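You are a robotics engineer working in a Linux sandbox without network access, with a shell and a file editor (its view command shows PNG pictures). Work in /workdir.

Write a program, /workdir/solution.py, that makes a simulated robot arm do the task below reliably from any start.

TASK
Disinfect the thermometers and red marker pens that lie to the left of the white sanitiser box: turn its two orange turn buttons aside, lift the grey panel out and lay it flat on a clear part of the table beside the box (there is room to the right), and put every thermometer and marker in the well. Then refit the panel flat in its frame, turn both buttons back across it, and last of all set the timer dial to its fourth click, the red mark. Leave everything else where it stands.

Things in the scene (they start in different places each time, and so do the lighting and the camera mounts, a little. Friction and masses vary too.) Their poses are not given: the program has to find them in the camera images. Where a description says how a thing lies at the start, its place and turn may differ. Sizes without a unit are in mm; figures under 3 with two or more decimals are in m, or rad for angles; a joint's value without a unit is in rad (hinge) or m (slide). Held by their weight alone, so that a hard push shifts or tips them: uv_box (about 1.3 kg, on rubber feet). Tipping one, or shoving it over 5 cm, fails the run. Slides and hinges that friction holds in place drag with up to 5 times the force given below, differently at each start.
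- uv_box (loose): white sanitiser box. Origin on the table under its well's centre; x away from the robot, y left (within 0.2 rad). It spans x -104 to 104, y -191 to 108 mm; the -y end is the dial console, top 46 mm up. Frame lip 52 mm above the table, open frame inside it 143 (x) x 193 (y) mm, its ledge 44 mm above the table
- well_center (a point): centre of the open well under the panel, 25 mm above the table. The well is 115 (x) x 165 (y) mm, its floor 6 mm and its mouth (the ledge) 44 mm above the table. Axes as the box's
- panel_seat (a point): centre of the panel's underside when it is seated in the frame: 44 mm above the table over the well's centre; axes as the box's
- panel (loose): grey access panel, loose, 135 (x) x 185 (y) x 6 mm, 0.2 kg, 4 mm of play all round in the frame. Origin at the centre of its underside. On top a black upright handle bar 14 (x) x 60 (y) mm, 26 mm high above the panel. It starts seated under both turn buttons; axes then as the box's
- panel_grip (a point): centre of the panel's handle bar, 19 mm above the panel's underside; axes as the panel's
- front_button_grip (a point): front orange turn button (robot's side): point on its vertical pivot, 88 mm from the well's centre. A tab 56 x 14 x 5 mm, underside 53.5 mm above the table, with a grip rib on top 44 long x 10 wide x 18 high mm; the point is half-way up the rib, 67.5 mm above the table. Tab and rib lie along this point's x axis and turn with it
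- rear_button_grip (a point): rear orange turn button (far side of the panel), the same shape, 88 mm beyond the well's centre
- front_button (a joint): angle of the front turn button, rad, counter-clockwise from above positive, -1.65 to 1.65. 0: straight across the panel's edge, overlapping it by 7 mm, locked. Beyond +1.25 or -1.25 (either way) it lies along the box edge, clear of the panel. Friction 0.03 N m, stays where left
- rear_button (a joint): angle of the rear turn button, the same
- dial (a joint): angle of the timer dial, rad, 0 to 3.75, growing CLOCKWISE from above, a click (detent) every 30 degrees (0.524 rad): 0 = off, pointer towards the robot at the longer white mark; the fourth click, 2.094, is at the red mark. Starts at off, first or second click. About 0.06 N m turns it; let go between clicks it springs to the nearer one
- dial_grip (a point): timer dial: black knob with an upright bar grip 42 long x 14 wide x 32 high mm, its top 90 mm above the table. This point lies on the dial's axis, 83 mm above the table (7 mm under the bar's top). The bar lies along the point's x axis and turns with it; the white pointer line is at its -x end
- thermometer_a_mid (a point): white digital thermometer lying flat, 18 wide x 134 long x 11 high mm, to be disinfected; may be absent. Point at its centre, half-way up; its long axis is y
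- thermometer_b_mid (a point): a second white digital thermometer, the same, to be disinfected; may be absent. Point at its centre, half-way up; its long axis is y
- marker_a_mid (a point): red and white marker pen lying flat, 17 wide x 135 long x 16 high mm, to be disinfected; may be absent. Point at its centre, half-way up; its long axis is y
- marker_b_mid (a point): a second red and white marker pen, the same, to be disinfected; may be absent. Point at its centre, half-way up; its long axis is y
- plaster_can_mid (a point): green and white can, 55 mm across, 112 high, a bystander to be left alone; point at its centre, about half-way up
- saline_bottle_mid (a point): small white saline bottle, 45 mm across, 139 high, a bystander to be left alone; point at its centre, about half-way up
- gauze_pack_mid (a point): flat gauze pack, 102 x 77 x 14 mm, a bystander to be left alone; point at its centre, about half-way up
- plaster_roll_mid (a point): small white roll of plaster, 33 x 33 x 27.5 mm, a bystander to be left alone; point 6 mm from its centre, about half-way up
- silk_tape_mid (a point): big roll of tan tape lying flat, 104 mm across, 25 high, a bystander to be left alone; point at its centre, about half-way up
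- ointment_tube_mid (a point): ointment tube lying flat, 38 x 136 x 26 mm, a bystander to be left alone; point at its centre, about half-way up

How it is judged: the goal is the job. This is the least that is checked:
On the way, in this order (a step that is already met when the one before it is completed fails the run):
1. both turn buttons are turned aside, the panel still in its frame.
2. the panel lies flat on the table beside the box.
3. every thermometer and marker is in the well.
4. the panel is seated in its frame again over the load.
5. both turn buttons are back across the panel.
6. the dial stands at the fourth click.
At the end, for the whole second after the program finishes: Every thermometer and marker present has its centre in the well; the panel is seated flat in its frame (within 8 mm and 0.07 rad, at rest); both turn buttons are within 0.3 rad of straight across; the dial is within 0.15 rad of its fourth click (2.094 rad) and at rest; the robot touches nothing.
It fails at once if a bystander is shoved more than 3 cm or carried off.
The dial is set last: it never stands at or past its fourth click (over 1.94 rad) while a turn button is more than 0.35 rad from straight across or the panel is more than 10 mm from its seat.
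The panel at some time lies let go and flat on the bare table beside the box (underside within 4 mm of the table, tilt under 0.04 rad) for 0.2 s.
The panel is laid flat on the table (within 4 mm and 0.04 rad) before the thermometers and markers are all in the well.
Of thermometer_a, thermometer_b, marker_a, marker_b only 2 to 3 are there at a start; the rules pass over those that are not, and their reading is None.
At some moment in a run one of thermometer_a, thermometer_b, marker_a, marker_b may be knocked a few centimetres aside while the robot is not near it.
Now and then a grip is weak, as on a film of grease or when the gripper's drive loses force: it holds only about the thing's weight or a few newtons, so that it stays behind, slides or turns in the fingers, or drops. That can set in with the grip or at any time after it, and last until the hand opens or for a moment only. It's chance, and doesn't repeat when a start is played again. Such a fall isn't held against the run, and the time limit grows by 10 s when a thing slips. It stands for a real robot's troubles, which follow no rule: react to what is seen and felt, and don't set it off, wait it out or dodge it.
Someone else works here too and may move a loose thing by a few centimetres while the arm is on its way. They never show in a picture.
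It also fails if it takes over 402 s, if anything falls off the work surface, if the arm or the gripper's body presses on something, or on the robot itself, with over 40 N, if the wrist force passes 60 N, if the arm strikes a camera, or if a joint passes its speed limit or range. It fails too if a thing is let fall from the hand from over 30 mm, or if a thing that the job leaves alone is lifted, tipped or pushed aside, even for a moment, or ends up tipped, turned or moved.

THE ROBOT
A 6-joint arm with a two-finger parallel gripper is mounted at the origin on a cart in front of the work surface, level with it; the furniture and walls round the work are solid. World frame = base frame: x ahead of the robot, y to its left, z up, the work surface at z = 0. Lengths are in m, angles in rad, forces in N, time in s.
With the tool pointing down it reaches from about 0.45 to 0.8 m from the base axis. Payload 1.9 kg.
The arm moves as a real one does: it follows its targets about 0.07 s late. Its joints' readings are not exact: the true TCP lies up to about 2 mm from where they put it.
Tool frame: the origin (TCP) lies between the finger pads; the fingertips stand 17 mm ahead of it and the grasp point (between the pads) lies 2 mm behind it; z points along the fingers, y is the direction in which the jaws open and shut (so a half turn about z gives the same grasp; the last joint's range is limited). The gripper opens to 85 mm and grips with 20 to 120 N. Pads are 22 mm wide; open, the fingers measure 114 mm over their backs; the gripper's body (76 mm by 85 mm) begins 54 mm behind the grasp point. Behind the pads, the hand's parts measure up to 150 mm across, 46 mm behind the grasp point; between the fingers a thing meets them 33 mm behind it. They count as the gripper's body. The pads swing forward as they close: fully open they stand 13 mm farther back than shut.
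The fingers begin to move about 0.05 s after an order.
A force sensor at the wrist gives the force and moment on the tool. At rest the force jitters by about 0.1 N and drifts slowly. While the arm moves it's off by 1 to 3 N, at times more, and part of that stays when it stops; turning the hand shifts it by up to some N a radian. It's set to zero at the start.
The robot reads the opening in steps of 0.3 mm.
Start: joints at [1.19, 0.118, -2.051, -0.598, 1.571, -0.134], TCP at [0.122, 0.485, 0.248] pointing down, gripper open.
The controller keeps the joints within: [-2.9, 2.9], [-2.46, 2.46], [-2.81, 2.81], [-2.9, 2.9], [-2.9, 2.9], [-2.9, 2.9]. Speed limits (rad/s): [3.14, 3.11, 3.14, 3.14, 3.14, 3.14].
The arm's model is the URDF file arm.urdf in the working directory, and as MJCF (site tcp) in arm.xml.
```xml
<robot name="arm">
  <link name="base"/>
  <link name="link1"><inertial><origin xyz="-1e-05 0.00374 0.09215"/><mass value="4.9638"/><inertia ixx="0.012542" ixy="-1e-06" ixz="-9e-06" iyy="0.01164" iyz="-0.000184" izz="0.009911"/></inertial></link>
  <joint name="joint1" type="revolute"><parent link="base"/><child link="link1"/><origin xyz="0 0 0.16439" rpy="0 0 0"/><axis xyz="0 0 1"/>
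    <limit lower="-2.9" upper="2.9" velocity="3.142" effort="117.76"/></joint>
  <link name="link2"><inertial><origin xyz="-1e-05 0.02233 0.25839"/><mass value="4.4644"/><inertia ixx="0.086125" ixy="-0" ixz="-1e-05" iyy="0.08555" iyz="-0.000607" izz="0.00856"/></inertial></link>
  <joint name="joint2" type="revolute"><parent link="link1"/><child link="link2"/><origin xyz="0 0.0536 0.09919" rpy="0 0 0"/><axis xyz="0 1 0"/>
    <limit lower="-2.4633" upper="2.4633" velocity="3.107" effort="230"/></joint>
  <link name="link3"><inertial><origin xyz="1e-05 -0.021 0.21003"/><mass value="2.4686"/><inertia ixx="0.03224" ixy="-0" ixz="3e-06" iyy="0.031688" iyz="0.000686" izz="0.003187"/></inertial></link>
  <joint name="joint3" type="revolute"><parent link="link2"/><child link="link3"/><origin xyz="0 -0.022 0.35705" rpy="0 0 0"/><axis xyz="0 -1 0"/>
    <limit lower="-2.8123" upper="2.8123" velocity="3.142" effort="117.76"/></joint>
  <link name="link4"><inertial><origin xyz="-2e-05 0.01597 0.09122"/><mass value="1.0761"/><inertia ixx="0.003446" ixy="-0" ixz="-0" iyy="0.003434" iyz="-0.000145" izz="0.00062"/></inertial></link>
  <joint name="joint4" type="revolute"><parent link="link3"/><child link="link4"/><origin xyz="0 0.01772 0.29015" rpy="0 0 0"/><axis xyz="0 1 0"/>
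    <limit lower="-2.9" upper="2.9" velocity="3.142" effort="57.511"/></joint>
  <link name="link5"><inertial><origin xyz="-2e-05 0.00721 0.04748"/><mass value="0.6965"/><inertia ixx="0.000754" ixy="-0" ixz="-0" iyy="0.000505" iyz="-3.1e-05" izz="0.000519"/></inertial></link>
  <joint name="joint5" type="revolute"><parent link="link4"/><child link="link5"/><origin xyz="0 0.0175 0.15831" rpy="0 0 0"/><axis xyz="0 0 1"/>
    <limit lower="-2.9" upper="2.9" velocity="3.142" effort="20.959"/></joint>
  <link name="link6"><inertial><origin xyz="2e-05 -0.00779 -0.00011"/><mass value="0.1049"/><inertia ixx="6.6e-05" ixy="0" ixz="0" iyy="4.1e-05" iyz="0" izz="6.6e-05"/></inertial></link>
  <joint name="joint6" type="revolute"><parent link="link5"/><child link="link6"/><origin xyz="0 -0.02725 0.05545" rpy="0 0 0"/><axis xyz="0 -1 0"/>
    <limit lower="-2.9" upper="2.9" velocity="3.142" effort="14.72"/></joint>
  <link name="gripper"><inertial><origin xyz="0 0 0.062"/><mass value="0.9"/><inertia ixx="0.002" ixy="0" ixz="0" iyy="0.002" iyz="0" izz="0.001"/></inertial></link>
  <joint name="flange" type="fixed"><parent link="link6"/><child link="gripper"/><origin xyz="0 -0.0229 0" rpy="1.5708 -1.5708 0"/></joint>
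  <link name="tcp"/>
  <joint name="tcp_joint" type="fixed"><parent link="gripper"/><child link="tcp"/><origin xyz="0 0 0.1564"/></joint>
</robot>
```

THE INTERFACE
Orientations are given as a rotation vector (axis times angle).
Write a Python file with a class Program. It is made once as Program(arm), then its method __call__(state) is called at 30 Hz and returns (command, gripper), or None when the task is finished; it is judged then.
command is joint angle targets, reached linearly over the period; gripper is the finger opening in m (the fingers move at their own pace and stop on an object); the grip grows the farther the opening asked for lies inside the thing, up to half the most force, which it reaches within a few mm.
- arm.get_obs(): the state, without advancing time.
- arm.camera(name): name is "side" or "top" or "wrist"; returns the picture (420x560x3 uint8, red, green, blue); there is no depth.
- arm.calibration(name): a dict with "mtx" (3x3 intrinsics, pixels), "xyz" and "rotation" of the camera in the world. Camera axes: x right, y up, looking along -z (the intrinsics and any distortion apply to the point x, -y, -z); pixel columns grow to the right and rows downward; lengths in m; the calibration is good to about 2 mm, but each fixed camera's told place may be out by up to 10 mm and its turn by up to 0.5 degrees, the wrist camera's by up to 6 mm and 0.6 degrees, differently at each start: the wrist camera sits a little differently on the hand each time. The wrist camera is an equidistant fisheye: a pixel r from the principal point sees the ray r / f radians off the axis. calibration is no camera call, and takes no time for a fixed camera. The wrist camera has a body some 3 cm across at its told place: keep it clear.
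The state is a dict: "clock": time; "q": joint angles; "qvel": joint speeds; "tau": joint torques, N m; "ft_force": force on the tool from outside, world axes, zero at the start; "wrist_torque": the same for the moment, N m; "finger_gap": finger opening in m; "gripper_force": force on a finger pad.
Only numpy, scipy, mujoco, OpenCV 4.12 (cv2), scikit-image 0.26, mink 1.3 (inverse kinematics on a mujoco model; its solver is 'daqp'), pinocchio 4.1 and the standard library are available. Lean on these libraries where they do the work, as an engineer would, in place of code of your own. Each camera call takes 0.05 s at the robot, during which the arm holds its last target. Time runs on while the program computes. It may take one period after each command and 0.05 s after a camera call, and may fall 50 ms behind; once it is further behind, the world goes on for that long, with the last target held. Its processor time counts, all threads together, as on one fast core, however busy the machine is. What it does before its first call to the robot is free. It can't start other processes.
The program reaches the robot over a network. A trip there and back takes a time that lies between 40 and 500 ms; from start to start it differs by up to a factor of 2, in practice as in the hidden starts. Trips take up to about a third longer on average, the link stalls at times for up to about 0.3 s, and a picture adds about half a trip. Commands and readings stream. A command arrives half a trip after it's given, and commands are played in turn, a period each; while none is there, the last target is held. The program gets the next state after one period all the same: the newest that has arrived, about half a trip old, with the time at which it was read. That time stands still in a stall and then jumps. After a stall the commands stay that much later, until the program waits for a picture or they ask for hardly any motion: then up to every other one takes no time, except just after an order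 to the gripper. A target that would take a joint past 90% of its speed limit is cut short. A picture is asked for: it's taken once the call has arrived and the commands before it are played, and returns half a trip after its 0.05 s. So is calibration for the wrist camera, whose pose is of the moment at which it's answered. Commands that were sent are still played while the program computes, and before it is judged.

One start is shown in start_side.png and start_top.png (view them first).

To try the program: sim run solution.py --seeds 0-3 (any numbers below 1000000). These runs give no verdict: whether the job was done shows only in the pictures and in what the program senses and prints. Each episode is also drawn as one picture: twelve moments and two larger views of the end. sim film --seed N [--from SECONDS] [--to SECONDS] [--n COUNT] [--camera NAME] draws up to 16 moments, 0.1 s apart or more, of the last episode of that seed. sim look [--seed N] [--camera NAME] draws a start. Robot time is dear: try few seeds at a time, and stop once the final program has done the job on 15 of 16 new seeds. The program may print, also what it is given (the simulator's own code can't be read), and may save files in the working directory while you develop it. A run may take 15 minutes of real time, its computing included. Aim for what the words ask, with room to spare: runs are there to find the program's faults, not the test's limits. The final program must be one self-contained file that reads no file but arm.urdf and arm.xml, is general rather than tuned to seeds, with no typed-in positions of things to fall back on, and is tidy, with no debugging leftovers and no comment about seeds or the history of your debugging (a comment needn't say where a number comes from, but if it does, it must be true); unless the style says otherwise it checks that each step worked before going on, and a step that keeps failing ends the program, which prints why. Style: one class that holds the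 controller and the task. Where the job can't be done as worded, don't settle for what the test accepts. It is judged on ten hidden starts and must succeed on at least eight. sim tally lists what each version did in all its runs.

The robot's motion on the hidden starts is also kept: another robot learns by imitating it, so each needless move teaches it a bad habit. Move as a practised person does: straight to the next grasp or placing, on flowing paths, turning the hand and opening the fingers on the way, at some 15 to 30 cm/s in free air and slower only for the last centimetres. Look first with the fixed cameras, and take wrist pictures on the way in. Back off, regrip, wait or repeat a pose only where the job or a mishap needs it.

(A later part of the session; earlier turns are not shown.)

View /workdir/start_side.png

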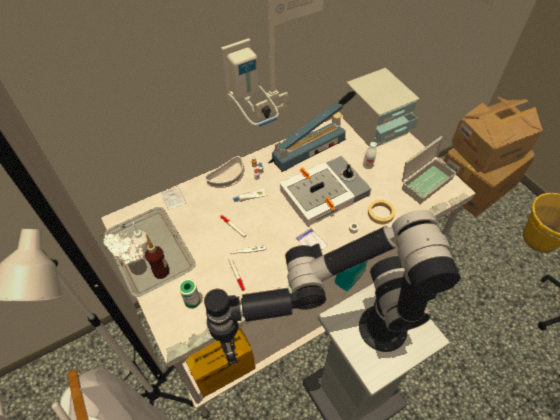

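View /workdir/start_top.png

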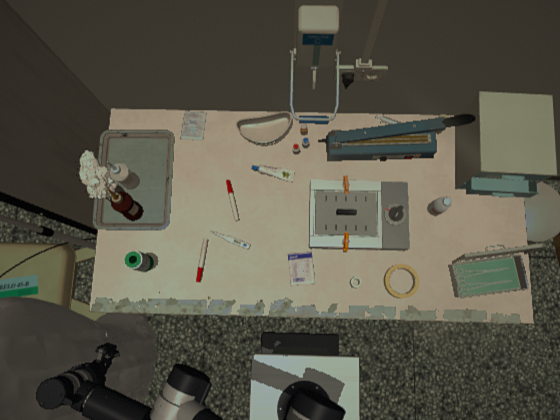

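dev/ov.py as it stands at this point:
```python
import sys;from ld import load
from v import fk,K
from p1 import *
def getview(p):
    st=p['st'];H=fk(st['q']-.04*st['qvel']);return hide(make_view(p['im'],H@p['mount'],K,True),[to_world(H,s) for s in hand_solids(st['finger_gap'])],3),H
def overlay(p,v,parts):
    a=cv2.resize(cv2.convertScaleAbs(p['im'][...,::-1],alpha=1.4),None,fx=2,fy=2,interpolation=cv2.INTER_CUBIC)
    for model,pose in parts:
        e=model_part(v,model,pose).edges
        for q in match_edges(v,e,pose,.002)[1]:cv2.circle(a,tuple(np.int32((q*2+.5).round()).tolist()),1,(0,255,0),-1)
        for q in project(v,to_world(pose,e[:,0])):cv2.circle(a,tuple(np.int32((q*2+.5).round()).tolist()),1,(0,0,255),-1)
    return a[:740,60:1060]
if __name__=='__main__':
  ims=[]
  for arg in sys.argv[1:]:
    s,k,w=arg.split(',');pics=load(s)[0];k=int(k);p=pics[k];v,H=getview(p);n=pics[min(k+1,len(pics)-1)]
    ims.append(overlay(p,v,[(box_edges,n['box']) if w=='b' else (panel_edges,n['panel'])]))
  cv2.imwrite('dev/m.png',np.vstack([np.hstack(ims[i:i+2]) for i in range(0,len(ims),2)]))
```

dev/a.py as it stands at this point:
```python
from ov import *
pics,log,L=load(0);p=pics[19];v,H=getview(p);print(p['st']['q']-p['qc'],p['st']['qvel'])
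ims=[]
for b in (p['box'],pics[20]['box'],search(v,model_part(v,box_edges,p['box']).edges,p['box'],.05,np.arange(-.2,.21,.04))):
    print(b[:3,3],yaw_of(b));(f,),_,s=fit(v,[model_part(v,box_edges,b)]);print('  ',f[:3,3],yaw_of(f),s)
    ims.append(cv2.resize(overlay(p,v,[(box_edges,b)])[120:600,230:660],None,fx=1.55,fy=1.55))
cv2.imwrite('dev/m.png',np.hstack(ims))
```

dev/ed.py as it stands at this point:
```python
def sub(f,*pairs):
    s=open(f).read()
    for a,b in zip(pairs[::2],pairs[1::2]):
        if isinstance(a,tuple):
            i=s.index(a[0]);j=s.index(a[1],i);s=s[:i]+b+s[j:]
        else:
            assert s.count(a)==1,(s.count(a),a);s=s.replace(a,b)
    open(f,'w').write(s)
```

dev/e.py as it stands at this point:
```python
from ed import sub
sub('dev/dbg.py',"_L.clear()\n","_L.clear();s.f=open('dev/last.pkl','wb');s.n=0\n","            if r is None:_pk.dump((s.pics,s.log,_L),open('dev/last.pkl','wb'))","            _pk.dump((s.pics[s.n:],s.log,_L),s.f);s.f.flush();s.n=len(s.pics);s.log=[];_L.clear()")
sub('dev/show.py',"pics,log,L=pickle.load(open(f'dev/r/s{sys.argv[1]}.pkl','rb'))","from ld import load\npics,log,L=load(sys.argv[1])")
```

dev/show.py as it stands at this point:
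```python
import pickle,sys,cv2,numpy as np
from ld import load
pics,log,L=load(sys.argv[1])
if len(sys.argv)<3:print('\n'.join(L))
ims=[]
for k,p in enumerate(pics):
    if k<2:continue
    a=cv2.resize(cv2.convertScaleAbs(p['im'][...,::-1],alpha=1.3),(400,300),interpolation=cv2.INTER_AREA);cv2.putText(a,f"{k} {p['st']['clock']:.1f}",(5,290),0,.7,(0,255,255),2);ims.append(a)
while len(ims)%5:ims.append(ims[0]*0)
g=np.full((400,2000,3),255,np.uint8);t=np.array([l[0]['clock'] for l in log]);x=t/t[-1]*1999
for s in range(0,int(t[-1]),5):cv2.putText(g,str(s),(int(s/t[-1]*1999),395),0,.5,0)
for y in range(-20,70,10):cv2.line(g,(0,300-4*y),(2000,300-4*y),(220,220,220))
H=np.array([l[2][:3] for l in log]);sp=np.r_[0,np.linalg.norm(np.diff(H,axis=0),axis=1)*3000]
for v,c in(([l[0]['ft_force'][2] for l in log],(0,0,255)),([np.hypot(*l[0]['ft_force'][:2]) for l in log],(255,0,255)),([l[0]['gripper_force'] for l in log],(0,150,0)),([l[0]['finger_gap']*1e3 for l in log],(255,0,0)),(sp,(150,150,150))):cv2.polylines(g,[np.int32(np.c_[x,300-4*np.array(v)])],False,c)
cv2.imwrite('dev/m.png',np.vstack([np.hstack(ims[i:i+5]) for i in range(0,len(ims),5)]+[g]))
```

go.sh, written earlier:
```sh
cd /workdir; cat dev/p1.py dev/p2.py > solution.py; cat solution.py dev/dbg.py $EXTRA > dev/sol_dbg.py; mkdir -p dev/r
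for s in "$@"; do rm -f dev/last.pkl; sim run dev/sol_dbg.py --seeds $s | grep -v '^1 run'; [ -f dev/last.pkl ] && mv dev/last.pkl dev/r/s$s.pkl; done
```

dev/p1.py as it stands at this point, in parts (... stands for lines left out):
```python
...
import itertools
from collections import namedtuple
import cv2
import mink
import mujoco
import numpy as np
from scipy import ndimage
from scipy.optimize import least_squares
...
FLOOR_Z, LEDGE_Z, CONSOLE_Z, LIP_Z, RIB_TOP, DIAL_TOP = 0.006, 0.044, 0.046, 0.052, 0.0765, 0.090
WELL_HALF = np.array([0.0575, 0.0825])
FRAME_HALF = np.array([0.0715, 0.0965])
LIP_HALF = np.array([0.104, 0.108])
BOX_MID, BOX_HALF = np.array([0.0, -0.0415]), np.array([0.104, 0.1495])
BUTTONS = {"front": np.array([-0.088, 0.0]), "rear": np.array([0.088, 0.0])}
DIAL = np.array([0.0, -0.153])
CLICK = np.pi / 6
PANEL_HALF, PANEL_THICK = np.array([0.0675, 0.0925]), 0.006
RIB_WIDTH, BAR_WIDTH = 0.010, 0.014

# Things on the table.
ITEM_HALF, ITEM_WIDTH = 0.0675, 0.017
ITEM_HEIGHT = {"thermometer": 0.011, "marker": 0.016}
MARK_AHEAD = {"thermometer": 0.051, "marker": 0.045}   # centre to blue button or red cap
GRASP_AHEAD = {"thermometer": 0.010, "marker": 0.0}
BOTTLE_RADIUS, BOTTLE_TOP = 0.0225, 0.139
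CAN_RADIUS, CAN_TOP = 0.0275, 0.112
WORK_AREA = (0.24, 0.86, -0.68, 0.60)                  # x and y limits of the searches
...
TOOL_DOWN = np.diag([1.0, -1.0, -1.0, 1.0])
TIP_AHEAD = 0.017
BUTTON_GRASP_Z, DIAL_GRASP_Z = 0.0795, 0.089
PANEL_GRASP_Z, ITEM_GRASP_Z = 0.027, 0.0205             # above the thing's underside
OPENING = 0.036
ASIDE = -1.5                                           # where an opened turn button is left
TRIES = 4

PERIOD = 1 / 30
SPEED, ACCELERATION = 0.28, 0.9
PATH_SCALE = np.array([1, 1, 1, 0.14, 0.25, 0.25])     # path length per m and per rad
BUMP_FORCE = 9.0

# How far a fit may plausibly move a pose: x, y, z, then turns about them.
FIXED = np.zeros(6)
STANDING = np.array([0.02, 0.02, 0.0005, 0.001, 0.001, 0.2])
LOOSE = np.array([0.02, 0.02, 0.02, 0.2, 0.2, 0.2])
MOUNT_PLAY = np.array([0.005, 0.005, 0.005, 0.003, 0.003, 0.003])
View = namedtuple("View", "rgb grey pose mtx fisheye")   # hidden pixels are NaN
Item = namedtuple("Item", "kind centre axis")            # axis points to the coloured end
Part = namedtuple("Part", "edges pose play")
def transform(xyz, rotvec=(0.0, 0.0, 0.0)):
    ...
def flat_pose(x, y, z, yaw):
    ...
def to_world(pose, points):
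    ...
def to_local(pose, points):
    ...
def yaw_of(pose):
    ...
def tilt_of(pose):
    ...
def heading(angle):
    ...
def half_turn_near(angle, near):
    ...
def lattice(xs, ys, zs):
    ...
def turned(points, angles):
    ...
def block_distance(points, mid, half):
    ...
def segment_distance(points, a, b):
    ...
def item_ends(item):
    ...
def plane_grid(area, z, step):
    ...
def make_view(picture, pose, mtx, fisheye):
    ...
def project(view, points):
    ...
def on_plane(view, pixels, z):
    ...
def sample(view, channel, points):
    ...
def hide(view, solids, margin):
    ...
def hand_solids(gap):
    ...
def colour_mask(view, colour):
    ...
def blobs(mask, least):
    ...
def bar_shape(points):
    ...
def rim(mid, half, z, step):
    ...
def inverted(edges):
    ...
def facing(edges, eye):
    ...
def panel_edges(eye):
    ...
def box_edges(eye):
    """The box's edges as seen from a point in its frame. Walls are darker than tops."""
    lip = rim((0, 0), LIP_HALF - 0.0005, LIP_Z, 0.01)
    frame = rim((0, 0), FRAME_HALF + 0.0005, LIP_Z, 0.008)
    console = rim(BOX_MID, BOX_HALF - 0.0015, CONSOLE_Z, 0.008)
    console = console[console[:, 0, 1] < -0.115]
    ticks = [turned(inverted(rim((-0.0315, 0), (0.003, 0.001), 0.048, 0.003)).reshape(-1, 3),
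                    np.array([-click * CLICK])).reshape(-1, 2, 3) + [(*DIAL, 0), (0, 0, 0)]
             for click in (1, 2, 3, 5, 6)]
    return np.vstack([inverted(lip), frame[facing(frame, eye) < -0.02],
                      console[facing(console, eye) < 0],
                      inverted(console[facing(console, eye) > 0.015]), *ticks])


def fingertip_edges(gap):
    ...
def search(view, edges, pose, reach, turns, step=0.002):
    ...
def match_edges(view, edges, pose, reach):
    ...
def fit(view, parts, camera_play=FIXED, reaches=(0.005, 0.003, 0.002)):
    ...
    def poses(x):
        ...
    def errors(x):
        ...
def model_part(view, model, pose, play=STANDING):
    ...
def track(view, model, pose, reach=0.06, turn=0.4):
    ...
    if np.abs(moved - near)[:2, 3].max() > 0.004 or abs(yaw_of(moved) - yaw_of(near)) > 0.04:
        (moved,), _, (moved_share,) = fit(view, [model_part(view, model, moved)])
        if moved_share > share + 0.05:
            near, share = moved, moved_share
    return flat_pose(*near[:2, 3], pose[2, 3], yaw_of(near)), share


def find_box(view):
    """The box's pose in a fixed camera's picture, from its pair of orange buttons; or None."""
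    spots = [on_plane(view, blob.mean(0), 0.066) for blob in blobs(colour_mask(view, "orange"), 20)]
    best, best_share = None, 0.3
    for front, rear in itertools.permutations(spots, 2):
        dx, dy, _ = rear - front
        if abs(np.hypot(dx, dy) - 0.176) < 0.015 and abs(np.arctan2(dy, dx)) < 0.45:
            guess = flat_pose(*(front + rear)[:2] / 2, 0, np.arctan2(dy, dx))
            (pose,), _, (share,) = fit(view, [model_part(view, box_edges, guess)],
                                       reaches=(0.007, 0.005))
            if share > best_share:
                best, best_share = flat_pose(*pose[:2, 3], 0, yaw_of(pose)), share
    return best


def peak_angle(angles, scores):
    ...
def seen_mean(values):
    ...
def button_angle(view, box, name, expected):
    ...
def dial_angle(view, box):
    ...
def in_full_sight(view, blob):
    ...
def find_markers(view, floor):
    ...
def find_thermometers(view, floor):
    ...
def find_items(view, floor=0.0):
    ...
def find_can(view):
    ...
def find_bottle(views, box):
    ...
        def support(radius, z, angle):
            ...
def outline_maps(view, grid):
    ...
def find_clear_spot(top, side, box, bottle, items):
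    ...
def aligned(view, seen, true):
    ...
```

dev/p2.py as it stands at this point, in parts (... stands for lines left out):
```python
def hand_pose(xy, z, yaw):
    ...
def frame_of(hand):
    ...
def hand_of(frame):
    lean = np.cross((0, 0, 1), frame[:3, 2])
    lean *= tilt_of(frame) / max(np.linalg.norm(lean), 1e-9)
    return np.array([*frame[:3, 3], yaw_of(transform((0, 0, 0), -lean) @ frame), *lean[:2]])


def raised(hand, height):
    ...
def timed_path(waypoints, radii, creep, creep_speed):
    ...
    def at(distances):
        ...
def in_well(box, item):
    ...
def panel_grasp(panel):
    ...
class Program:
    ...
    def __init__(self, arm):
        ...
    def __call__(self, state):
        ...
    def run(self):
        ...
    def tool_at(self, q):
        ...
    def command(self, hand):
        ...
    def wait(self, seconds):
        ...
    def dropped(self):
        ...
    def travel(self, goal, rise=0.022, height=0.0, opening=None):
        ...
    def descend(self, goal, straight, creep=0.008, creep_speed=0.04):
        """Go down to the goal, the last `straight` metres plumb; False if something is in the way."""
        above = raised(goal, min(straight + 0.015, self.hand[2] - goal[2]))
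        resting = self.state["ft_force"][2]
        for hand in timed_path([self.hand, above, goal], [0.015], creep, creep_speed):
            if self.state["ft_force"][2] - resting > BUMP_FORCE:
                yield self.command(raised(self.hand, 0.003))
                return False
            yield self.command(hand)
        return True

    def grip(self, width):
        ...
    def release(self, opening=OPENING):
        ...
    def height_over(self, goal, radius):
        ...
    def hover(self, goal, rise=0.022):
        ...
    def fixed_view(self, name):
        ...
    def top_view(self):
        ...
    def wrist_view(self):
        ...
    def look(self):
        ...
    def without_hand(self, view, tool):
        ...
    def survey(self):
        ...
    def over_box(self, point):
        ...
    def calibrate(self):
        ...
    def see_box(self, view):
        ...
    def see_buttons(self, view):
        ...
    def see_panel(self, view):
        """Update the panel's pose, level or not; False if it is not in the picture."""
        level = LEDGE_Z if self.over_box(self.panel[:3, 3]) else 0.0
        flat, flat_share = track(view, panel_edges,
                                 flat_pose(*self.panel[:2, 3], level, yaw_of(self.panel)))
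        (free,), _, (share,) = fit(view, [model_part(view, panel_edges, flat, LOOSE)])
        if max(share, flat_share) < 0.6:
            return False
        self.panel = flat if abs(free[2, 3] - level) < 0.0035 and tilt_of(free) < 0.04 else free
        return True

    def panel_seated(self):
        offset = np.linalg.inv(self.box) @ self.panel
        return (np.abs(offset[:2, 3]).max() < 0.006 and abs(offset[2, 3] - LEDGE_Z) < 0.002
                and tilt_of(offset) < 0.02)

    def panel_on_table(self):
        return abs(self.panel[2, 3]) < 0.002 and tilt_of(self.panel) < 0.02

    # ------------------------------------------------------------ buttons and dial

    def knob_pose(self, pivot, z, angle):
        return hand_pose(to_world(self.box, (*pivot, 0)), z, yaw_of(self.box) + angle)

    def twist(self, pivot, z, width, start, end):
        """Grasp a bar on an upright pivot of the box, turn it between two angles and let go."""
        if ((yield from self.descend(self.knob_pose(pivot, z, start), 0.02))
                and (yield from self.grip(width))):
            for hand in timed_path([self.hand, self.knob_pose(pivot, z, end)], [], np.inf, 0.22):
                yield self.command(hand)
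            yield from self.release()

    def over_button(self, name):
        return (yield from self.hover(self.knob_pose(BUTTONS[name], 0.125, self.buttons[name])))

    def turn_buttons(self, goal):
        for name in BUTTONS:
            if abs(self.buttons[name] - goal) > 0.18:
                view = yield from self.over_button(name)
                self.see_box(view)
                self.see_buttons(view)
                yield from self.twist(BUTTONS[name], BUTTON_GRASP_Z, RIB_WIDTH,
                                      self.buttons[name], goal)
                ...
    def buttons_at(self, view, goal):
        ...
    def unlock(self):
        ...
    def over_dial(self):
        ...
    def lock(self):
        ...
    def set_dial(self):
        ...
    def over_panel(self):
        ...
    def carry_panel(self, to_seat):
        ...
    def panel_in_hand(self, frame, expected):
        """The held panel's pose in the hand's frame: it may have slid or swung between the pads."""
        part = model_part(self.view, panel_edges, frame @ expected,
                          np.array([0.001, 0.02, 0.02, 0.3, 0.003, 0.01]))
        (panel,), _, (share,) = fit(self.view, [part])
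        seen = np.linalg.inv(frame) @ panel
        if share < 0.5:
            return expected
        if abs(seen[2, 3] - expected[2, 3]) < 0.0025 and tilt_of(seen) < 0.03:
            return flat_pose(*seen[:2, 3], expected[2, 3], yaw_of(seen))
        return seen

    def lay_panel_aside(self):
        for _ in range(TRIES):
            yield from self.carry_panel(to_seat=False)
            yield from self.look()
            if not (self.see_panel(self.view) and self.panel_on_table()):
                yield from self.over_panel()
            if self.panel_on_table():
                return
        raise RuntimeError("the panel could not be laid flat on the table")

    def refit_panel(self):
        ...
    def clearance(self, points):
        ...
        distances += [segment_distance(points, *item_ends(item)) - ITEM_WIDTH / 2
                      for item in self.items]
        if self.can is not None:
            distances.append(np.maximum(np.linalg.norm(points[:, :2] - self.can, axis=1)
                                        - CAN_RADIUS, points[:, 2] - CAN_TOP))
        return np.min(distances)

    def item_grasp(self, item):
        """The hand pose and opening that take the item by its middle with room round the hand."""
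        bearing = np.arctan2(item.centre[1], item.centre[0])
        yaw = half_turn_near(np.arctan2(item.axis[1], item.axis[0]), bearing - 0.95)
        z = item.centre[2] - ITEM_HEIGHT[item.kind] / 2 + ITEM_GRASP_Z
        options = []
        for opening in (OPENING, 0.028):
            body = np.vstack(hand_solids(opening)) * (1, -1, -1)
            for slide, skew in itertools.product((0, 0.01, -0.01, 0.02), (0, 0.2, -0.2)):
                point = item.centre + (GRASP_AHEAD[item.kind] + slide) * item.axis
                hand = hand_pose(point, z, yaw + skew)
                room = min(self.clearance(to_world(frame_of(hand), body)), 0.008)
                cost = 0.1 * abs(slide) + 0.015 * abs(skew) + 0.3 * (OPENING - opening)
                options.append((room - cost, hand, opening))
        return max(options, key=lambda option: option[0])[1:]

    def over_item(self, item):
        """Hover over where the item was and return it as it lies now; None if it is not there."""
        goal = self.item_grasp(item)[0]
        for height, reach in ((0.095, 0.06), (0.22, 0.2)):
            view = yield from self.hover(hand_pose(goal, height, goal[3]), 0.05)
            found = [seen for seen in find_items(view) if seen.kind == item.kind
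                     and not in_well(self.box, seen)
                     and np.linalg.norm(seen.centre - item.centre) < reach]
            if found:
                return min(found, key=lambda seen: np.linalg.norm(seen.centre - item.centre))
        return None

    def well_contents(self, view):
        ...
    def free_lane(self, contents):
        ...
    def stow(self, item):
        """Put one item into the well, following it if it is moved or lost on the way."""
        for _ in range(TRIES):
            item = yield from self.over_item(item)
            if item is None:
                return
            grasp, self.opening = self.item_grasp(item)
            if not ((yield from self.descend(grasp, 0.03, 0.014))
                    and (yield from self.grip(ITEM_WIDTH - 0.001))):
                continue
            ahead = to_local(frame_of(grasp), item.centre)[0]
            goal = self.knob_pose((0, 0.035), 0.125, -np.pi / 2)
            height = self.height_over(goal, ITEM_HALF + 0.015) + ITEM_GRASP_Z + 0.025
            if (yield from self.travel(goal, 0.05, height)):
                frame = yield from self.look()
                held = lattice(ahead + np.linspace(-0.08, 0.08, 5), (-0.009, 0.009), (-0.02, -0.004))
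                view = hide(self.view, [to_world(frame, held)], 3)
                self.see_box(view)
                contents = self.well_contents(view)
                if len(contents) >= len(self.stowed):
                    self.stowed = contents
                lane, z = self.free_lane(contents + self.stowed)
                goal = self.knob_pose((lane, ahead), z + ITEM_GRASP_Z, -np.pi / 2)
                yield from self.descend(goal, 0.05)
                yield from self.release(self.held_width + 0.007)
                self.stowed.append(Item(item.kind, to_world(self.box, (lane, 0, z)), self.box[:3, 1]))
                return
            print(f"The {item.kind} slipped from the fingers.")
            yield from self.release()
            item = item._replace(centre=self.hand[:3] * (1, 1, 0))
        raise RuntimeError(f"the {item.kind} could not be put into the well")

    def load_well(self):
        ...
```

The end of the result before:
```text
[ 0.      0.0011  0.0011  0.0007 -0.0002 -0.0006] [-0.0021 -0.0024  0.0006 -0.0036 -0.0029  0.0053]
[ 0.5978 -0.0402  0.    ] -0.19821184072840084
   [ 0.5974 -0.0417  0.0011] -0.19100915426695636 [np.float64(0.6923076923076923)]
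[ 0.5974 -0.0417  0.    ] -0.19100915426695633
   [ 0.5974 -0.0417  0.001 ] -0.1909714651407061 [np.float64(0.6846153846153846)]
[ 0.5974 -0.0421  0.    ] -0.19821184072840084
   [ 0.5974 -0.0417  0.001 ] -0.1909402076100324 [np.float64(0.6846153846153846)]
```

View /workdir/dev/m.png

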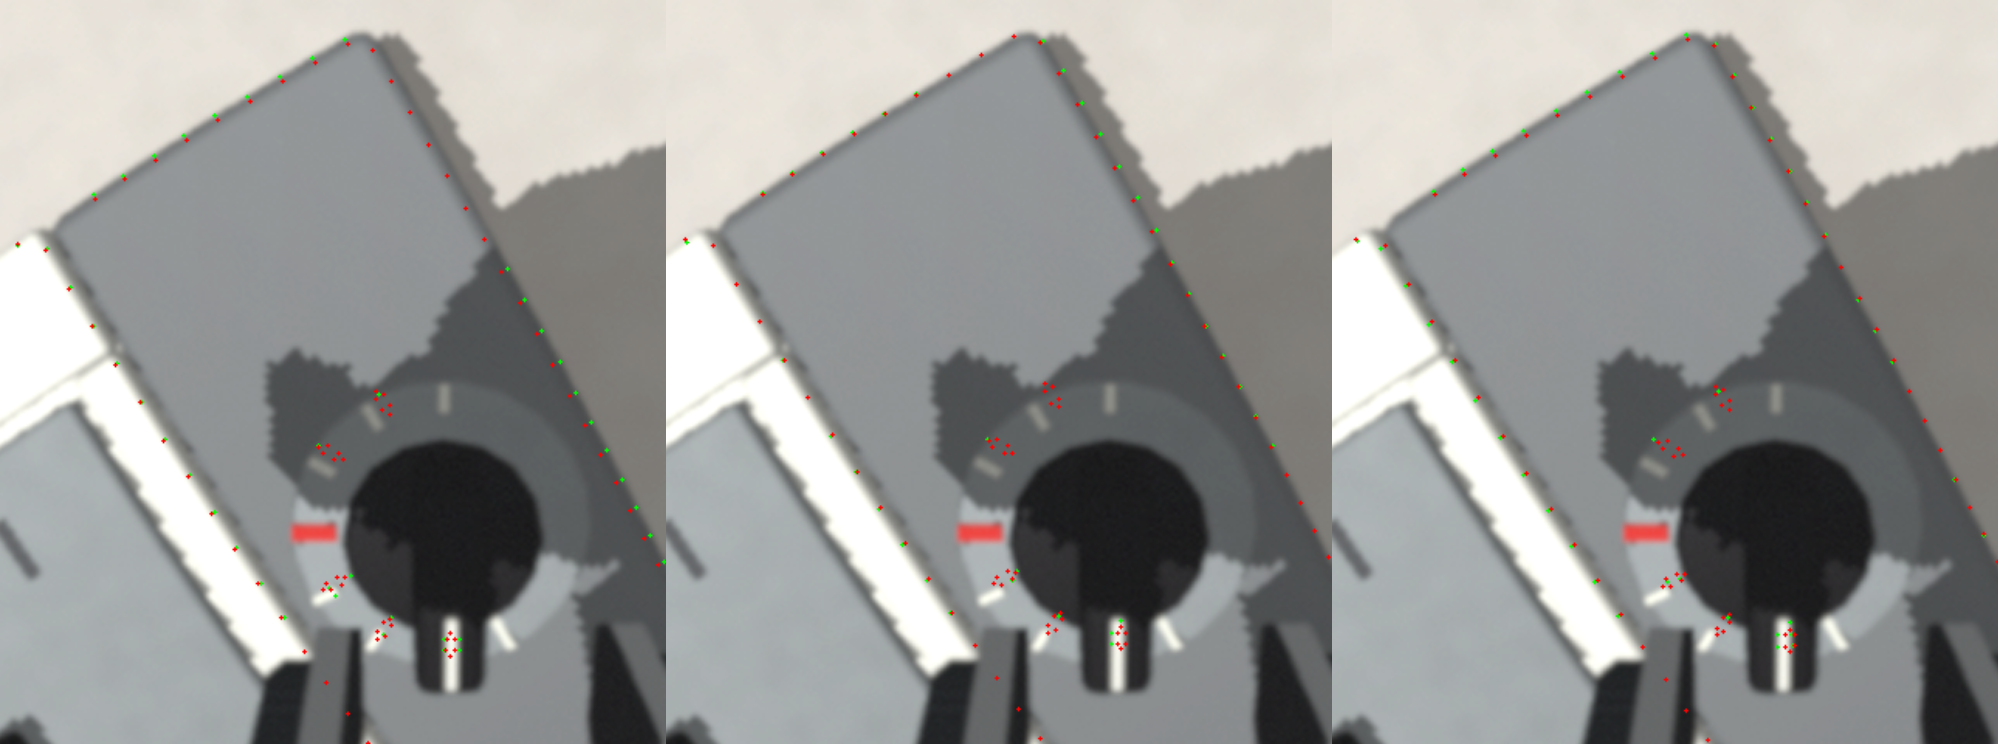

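```bash
cd /workdir; cat > dev/a.py <<'E'
from ov import *
pics,log,L=load(0);V=[]
def be(eye):
    e=box_edges(eye)[:-30];return e[e[:,0,1]>-.188]
for k in(2,3,4,13,16,17,18,19):
    v,H=getview(pics[k]) if k>2 else getview({**pics[2],'mount':pics[3]['mount']});(b,),_,s=fit(v,[model_part(v,be,pics[18]['box'],STANDING*(1,1,0,0,0,1))]);V.append((v,b));print(k,b[:3,3],yaw_of(b),s)
res=[]
for y in np.arange(-.156,-.146,.0005):
  for z in np.arange(.046,.058,.0005):
    for r in (.030,.031,.032):
      a=-np.array([1,2,3,5,6,7])*CLICK;sc=0
      for v,b in V:
        f=lambda xs,ys:sample(v,v.grey,to_world(b,turned(lattice(xs,ys,(z,)),a)+(0,y,0))).mean(1)
        sc+=np.nansum(f((-r-.002,-r,-r+.002),(0,))-f((-r,),(-.0022,.0022))/2-f((-r-.0045,-r+.0045),(0,))/2)
      res.append((round(float(sc),2),round(y,4).item(),round(z,4).item(),r))
print(sorted(res)[-6:])
# knob outline
_,y,z,r=max(res);a=np.arange(24)*np.pi/12
for v,b in V:
    rr=np.arange(.017,.03,.0002);P=heading(a)[:,None]*rr[:,None]+(0,y,z);g=np.nan_to_num(np.diff(sample(v,v.grey,to_world(b,P)),axis=1));e=to_local(b,v.pose[:3,3])-(0,y,0)
    print(np.round(rr[g.argmax(1)][heading(a)@e>.022]*1e3,1))
# residual offsets per edge family (mm, along the bright direction)
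import collections;D=collections.defaultdict(list)
for v,b in V:
    e=model_part(v,box_edges,b).edges[:-30];e=np.vstack([e,rim((0,0),WELL_HALF,LEDGE_Z,.008)])
    pts,px,_,_=match_edges(v,e,b,.002)
    for p,q in zip(pts,px):
        d=to_local(b,on_plane(v,q,p[2]))-p;i=np.abs(d).argmax();D[('xyz'[i],round(float(p[i]),4),float(p[2]))].append(d[i]*1e3)
for k in sorted(D):
    if len(D[k])>9:print(k,len(D[k]),np.percentile(D[k],[25,50,75]).round(2))
E
python3 dev/a.py
```

```text
2 [ 0.598  -0.0398  0.    ] -0.1975659732337614 [np.float64(0.9207317073170732)]
3 [ 0.5979 -0.0401  0.    ] -0.19207093721698573 [np.float64(0.9230769230769231)]
4 [ 0.598  -0.0394  0.    ] -0.19566395638148776 [np.float64(0.8970588235294118)]
13 [ 0.5977 -0.04    0.    ] -0.196743043122665 [np.float64(0.8905109489051095)]
16 [ 0.5974 -0.0402  0.    ] -0.19610607574503366 [np.float64(0.44166666666666665)]
17 [ 0.5976 -0.0404  0.    ] -0.19864320734409896 [np.float64(0.8976377952755905)]
18 [ 0.5979 -0.0402  0.    ] -0.19774699830822454 [np.float64(0.8727272727272727)]
19 [ 0.5975 -0.0409  0.    ] -0.19053439770486555 [np.float64(0.9)]
[(5.26, -0.1495, 0.054, 0.031), (5.27, -0.149, 0.055, 0.03), (5.39, -0.1495, 0.0535, 0.03), (5.44, -0.1495, 0.054, 0.03), (5.45, -0.149, 0.054, 0.03), (5.54, -0.149, 0.0545, 0.03)]
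[20.8 20.6 20.  20.2 20.  19.8 19.8 20.4 20.4 20.8 20.4]
[20.6 21.2 20.8 20.6 20.4 19.8 17.4 17.  17.  20.8 20.6]
[21.2 20.8 20.4 20.6 20.4 20.  20.8 20.6 21.  21. ]
[21.  20.8 20.6 20.6 20.4 20.2 20.6 20.4 21.  21.2]
[21.4 20.6 20.8 21.  20.6 20.4 21.  20.8 21.  21. ]
[21.  20.4 20.4 20.4 20.6 20.2 20.8 20.4 17.  17.  17. ]
[21.  21.  20.6 20.6 20.8 20.6 20.  21.  21.2 21.  20.8]
[20.4 20.4 20.  20.  21.6 21.4 20.8 21.2 21.  20.6]
('x', -0.1035, 0.052) 75 [0.17 0.33 0.5 ]
('x', -0.1025, 0.046) 42 [0.17 0.17 0.33]
('x', -0.072, 0.052) 62 [0.   0.17 0.5 ]
('x', -0.0575, 0.044) 20 [-0.5  -0.17 -0.12]
('x', 0.0575, 0.044) 26 [-0.29  0.17  0.17]
('x', 0.072, 0.052) 84 [-0.17 -0.17 -0.  ]
('x', 0.1025, 0.046) 32 [-0.    0.17  0.33]
('x', 0.1035, 0.052) 106 [-0.5  -0.42 -0.17]
('y', -0.1895, 0.046) 67 [-0.67  0.    0.33]
('y', -0.1075, 0.052) 132 [-0.33  0.    0.  ]
('y', -0.097, 0.052) 77 [-0.17  0.    0.33]
('y', -0.0825, 0.044) 18 [-0.33  0.17  0.79]
('y', 0.097, 0.052) 50 [-0.17 -0.    0.17]
('y', 0.1075, 0.052) 61 [0.17 0.5  0.67]
```

```bash
cd /workdir; cat > dev/e.py <<'E'
from ed import sub
sub('dev/p1.py',"-0.153]","-0.1495]","LIP_HALF - 0.0005","LIP_HALF - 0.0008","rim((-0.0315, 0), (0.003, 0.001), 0.048, 0.003)","rim((-0.03, 0), (0.003, 0.001), SCALE_Z, 0.003)",
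"CLICK = np","SCALE_Z, KNOB_RADIUS = 0.054, 0.0207\nCLICK = np",
"(1, 2, 3, 5, 6)]\n","""(1, 2, 3, 5, 6, 7)]
    knob = np.array([((*DIAL, SCALE_Z) + KNOB_RADIUS * normal, normal)
                     for normal in heading(np.arange(36) * np.pi / 18)])
""","console[facing(console, eye) < 0],","console[facing(console, eye) < 0], knob[facing(knob, eye) > 0],",
'    return np.array([*frame' if 0 else "BUMP_FORCE = 9.0","BUMP_FORCE = 9.0")
sub('dev/p2.py',
("    def twist","    def over_button"),'''    def twist(self, pivot, z, width, start, end):
        """Turn a bar on an upright pivot of the box from one angle to another.

        The jaws only enclose the bar: clamped, it would wedge the hand against the box.
        """
        if (yield from self.descend(self.knob_pose(pivot, z, start), 0.02)):
            self.opening = width + 0.001
            yield from self.wait(0.23)
            goal = self.knob_pose(pivot, z, end + 0.05 * np.sign(end - start))
            for hand in timed_path([self.hand, goal], [], np.inf, 0.22):
                yield self.command(hand)
            yield from self.release()

''',
("        flat, flat_share = track","    def panel_seated"),'''        flat, _ = track(view, panel_edges, flat_pose(*self.panel[:2, 3], level, yaw_of(self.panel)))
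        panel, share = settle_panel(view, flat, LOOSE)
        if share > 0.6:
            self.panel = panel
        return share > 0.6

''',
("        part = model_part(self.view, panel_edges, frame @","    def lay_panel_aside"),'''        play = np.array([0.001, 0.02, 0.02, 0.3, 0.003, 0.01])
        panel, share = settle_panel(self.view, frame @ expected, play)
        return np.linalg.inv(frame) @ panel if share > 0.5 else expected

''',
"        above = raised(goal, min(straight + 0.015, self.hand[2] - goal[2]))\n",'''        aside = np.linalg.norm(np.delete((goal - self.hand) * PATH_SCALE, 2))
        above = raised(goal, min(straight + 0.015 + aside, self.hand[2] - goal[2]))
''',
"    def item_grasp(self, item):","    def item_grasp(self, item, spare_turn=0.0):",
"        yaw = half_turn_near(np.arctan2(item.axis[1], item.axis[0]), bearing - 0.95)\n","""        least = bearing - 2.95 + spare_turn   # the last joint's limit
        near = np.clip(self.hand[3], least + np.pi / 2, bearing)
        yaw = half_turn_near(np.arctan2(item.axis[1], item.axis[0]), near)
""","hand_pose(point, z, yaw + skew)","hand_pose(point, z, max(yaw + skew, least))","goal = self.item_grasp(item)[0]","goal = self.item_grasp(item, spare_turn=0.12)[0]",
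"            goal = self.knob_pose((0, 0.035), 0.125","            goal = self.knob_pose((self.free_lane(self.stowed)[0] + 0.005, 0.035), 0.125")
sub('dev/p1.py',"def find_box",'''def settle_panel(view, expected, play):
    """The panel's pose near the expected one, and how well it fits.

    One picture tells height and tilt poorly, so they stay as expected unless they clearly differ.
    """
    (level,), _, (level_share,) = fit(view, [model_part(view, panel_edges, expected,
                                                        play * (1, 1, 1, 0, 0, 1))])
    (free,), _, (share,) = fit(view, [model_part(view, panel_edges, level, play)])
    if tilt_of(np.linalg.inv(expected) @ free) > 0.03 and share > level_share + 0.06:
        return free, share
    rise = to_local(expected, level[:3, 3])[2]
    if abs(rise) < 0.003:
        level = level @ transform((0, 0, -rise))
    return level, max(share, level_share)


def find_box''')
E
PYTHONPATH=dev python3 dev/e.py; bash dev/go.sh 1 2 4 6; python3 dev/show.py 6 q
```

View /workdir/dev/m.png

```text
seed 1: ran (71.34 s, 0.68 s of it while the program computed)
  peaks (forces smoothed over 0.04 s; joint_speed as a share of its limit): {'wrist_N': 10.4, 'joint_speed': 0.56}; upsets: ['marker_a knocked at 46.7 s']
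  printed:
    Done: 3 items in the well, panel locked, dial at 2.13 rad.
seed 1 drawn, picture: /workdir/pics/film_16_1.png
seed 2: ran (21.31 s, 0.64 s of it while the program computed)
  peaks (forces smoothed over 0.04 s; joint_speed as a share of its limit): {'wrist_N': 24.34, 'joint_speed': 0.51}
  printed:
    Stopped: the panel cannot be found.
seed 2 drawn, picture: /workdir/pics/film_17_2.png
seed 4: ran (64.86 s, 0.68 s of it while the program computed)
  peaks (forces smoothed over 0.04 s; joint_speed as a share of its limit): {'wrist_N': 38.04, 'joint_speed': 0.54}
  printed:
    Done: 2 items in the well, panel locked, dial at 2.11 rad.
seed 4 drawn, picture: /workdir/pics/film_18_4.png
seed 6: ran (67.98 s, 0.65 s of it while the program computed)
  peaks (forces smoothed over 0.04 s; joint_speed as a share of its limit): {'wrist_N': 18.32, 'joint_speed': 0.57}; upsets: ['thermometer_a knocked at 21.1 s']
  printed:
    Done: 2 items in the well, panel locked, dial at 2.12 rad.
seed 6 drawn, picture: /workdir/pics/film_19_6.png
```

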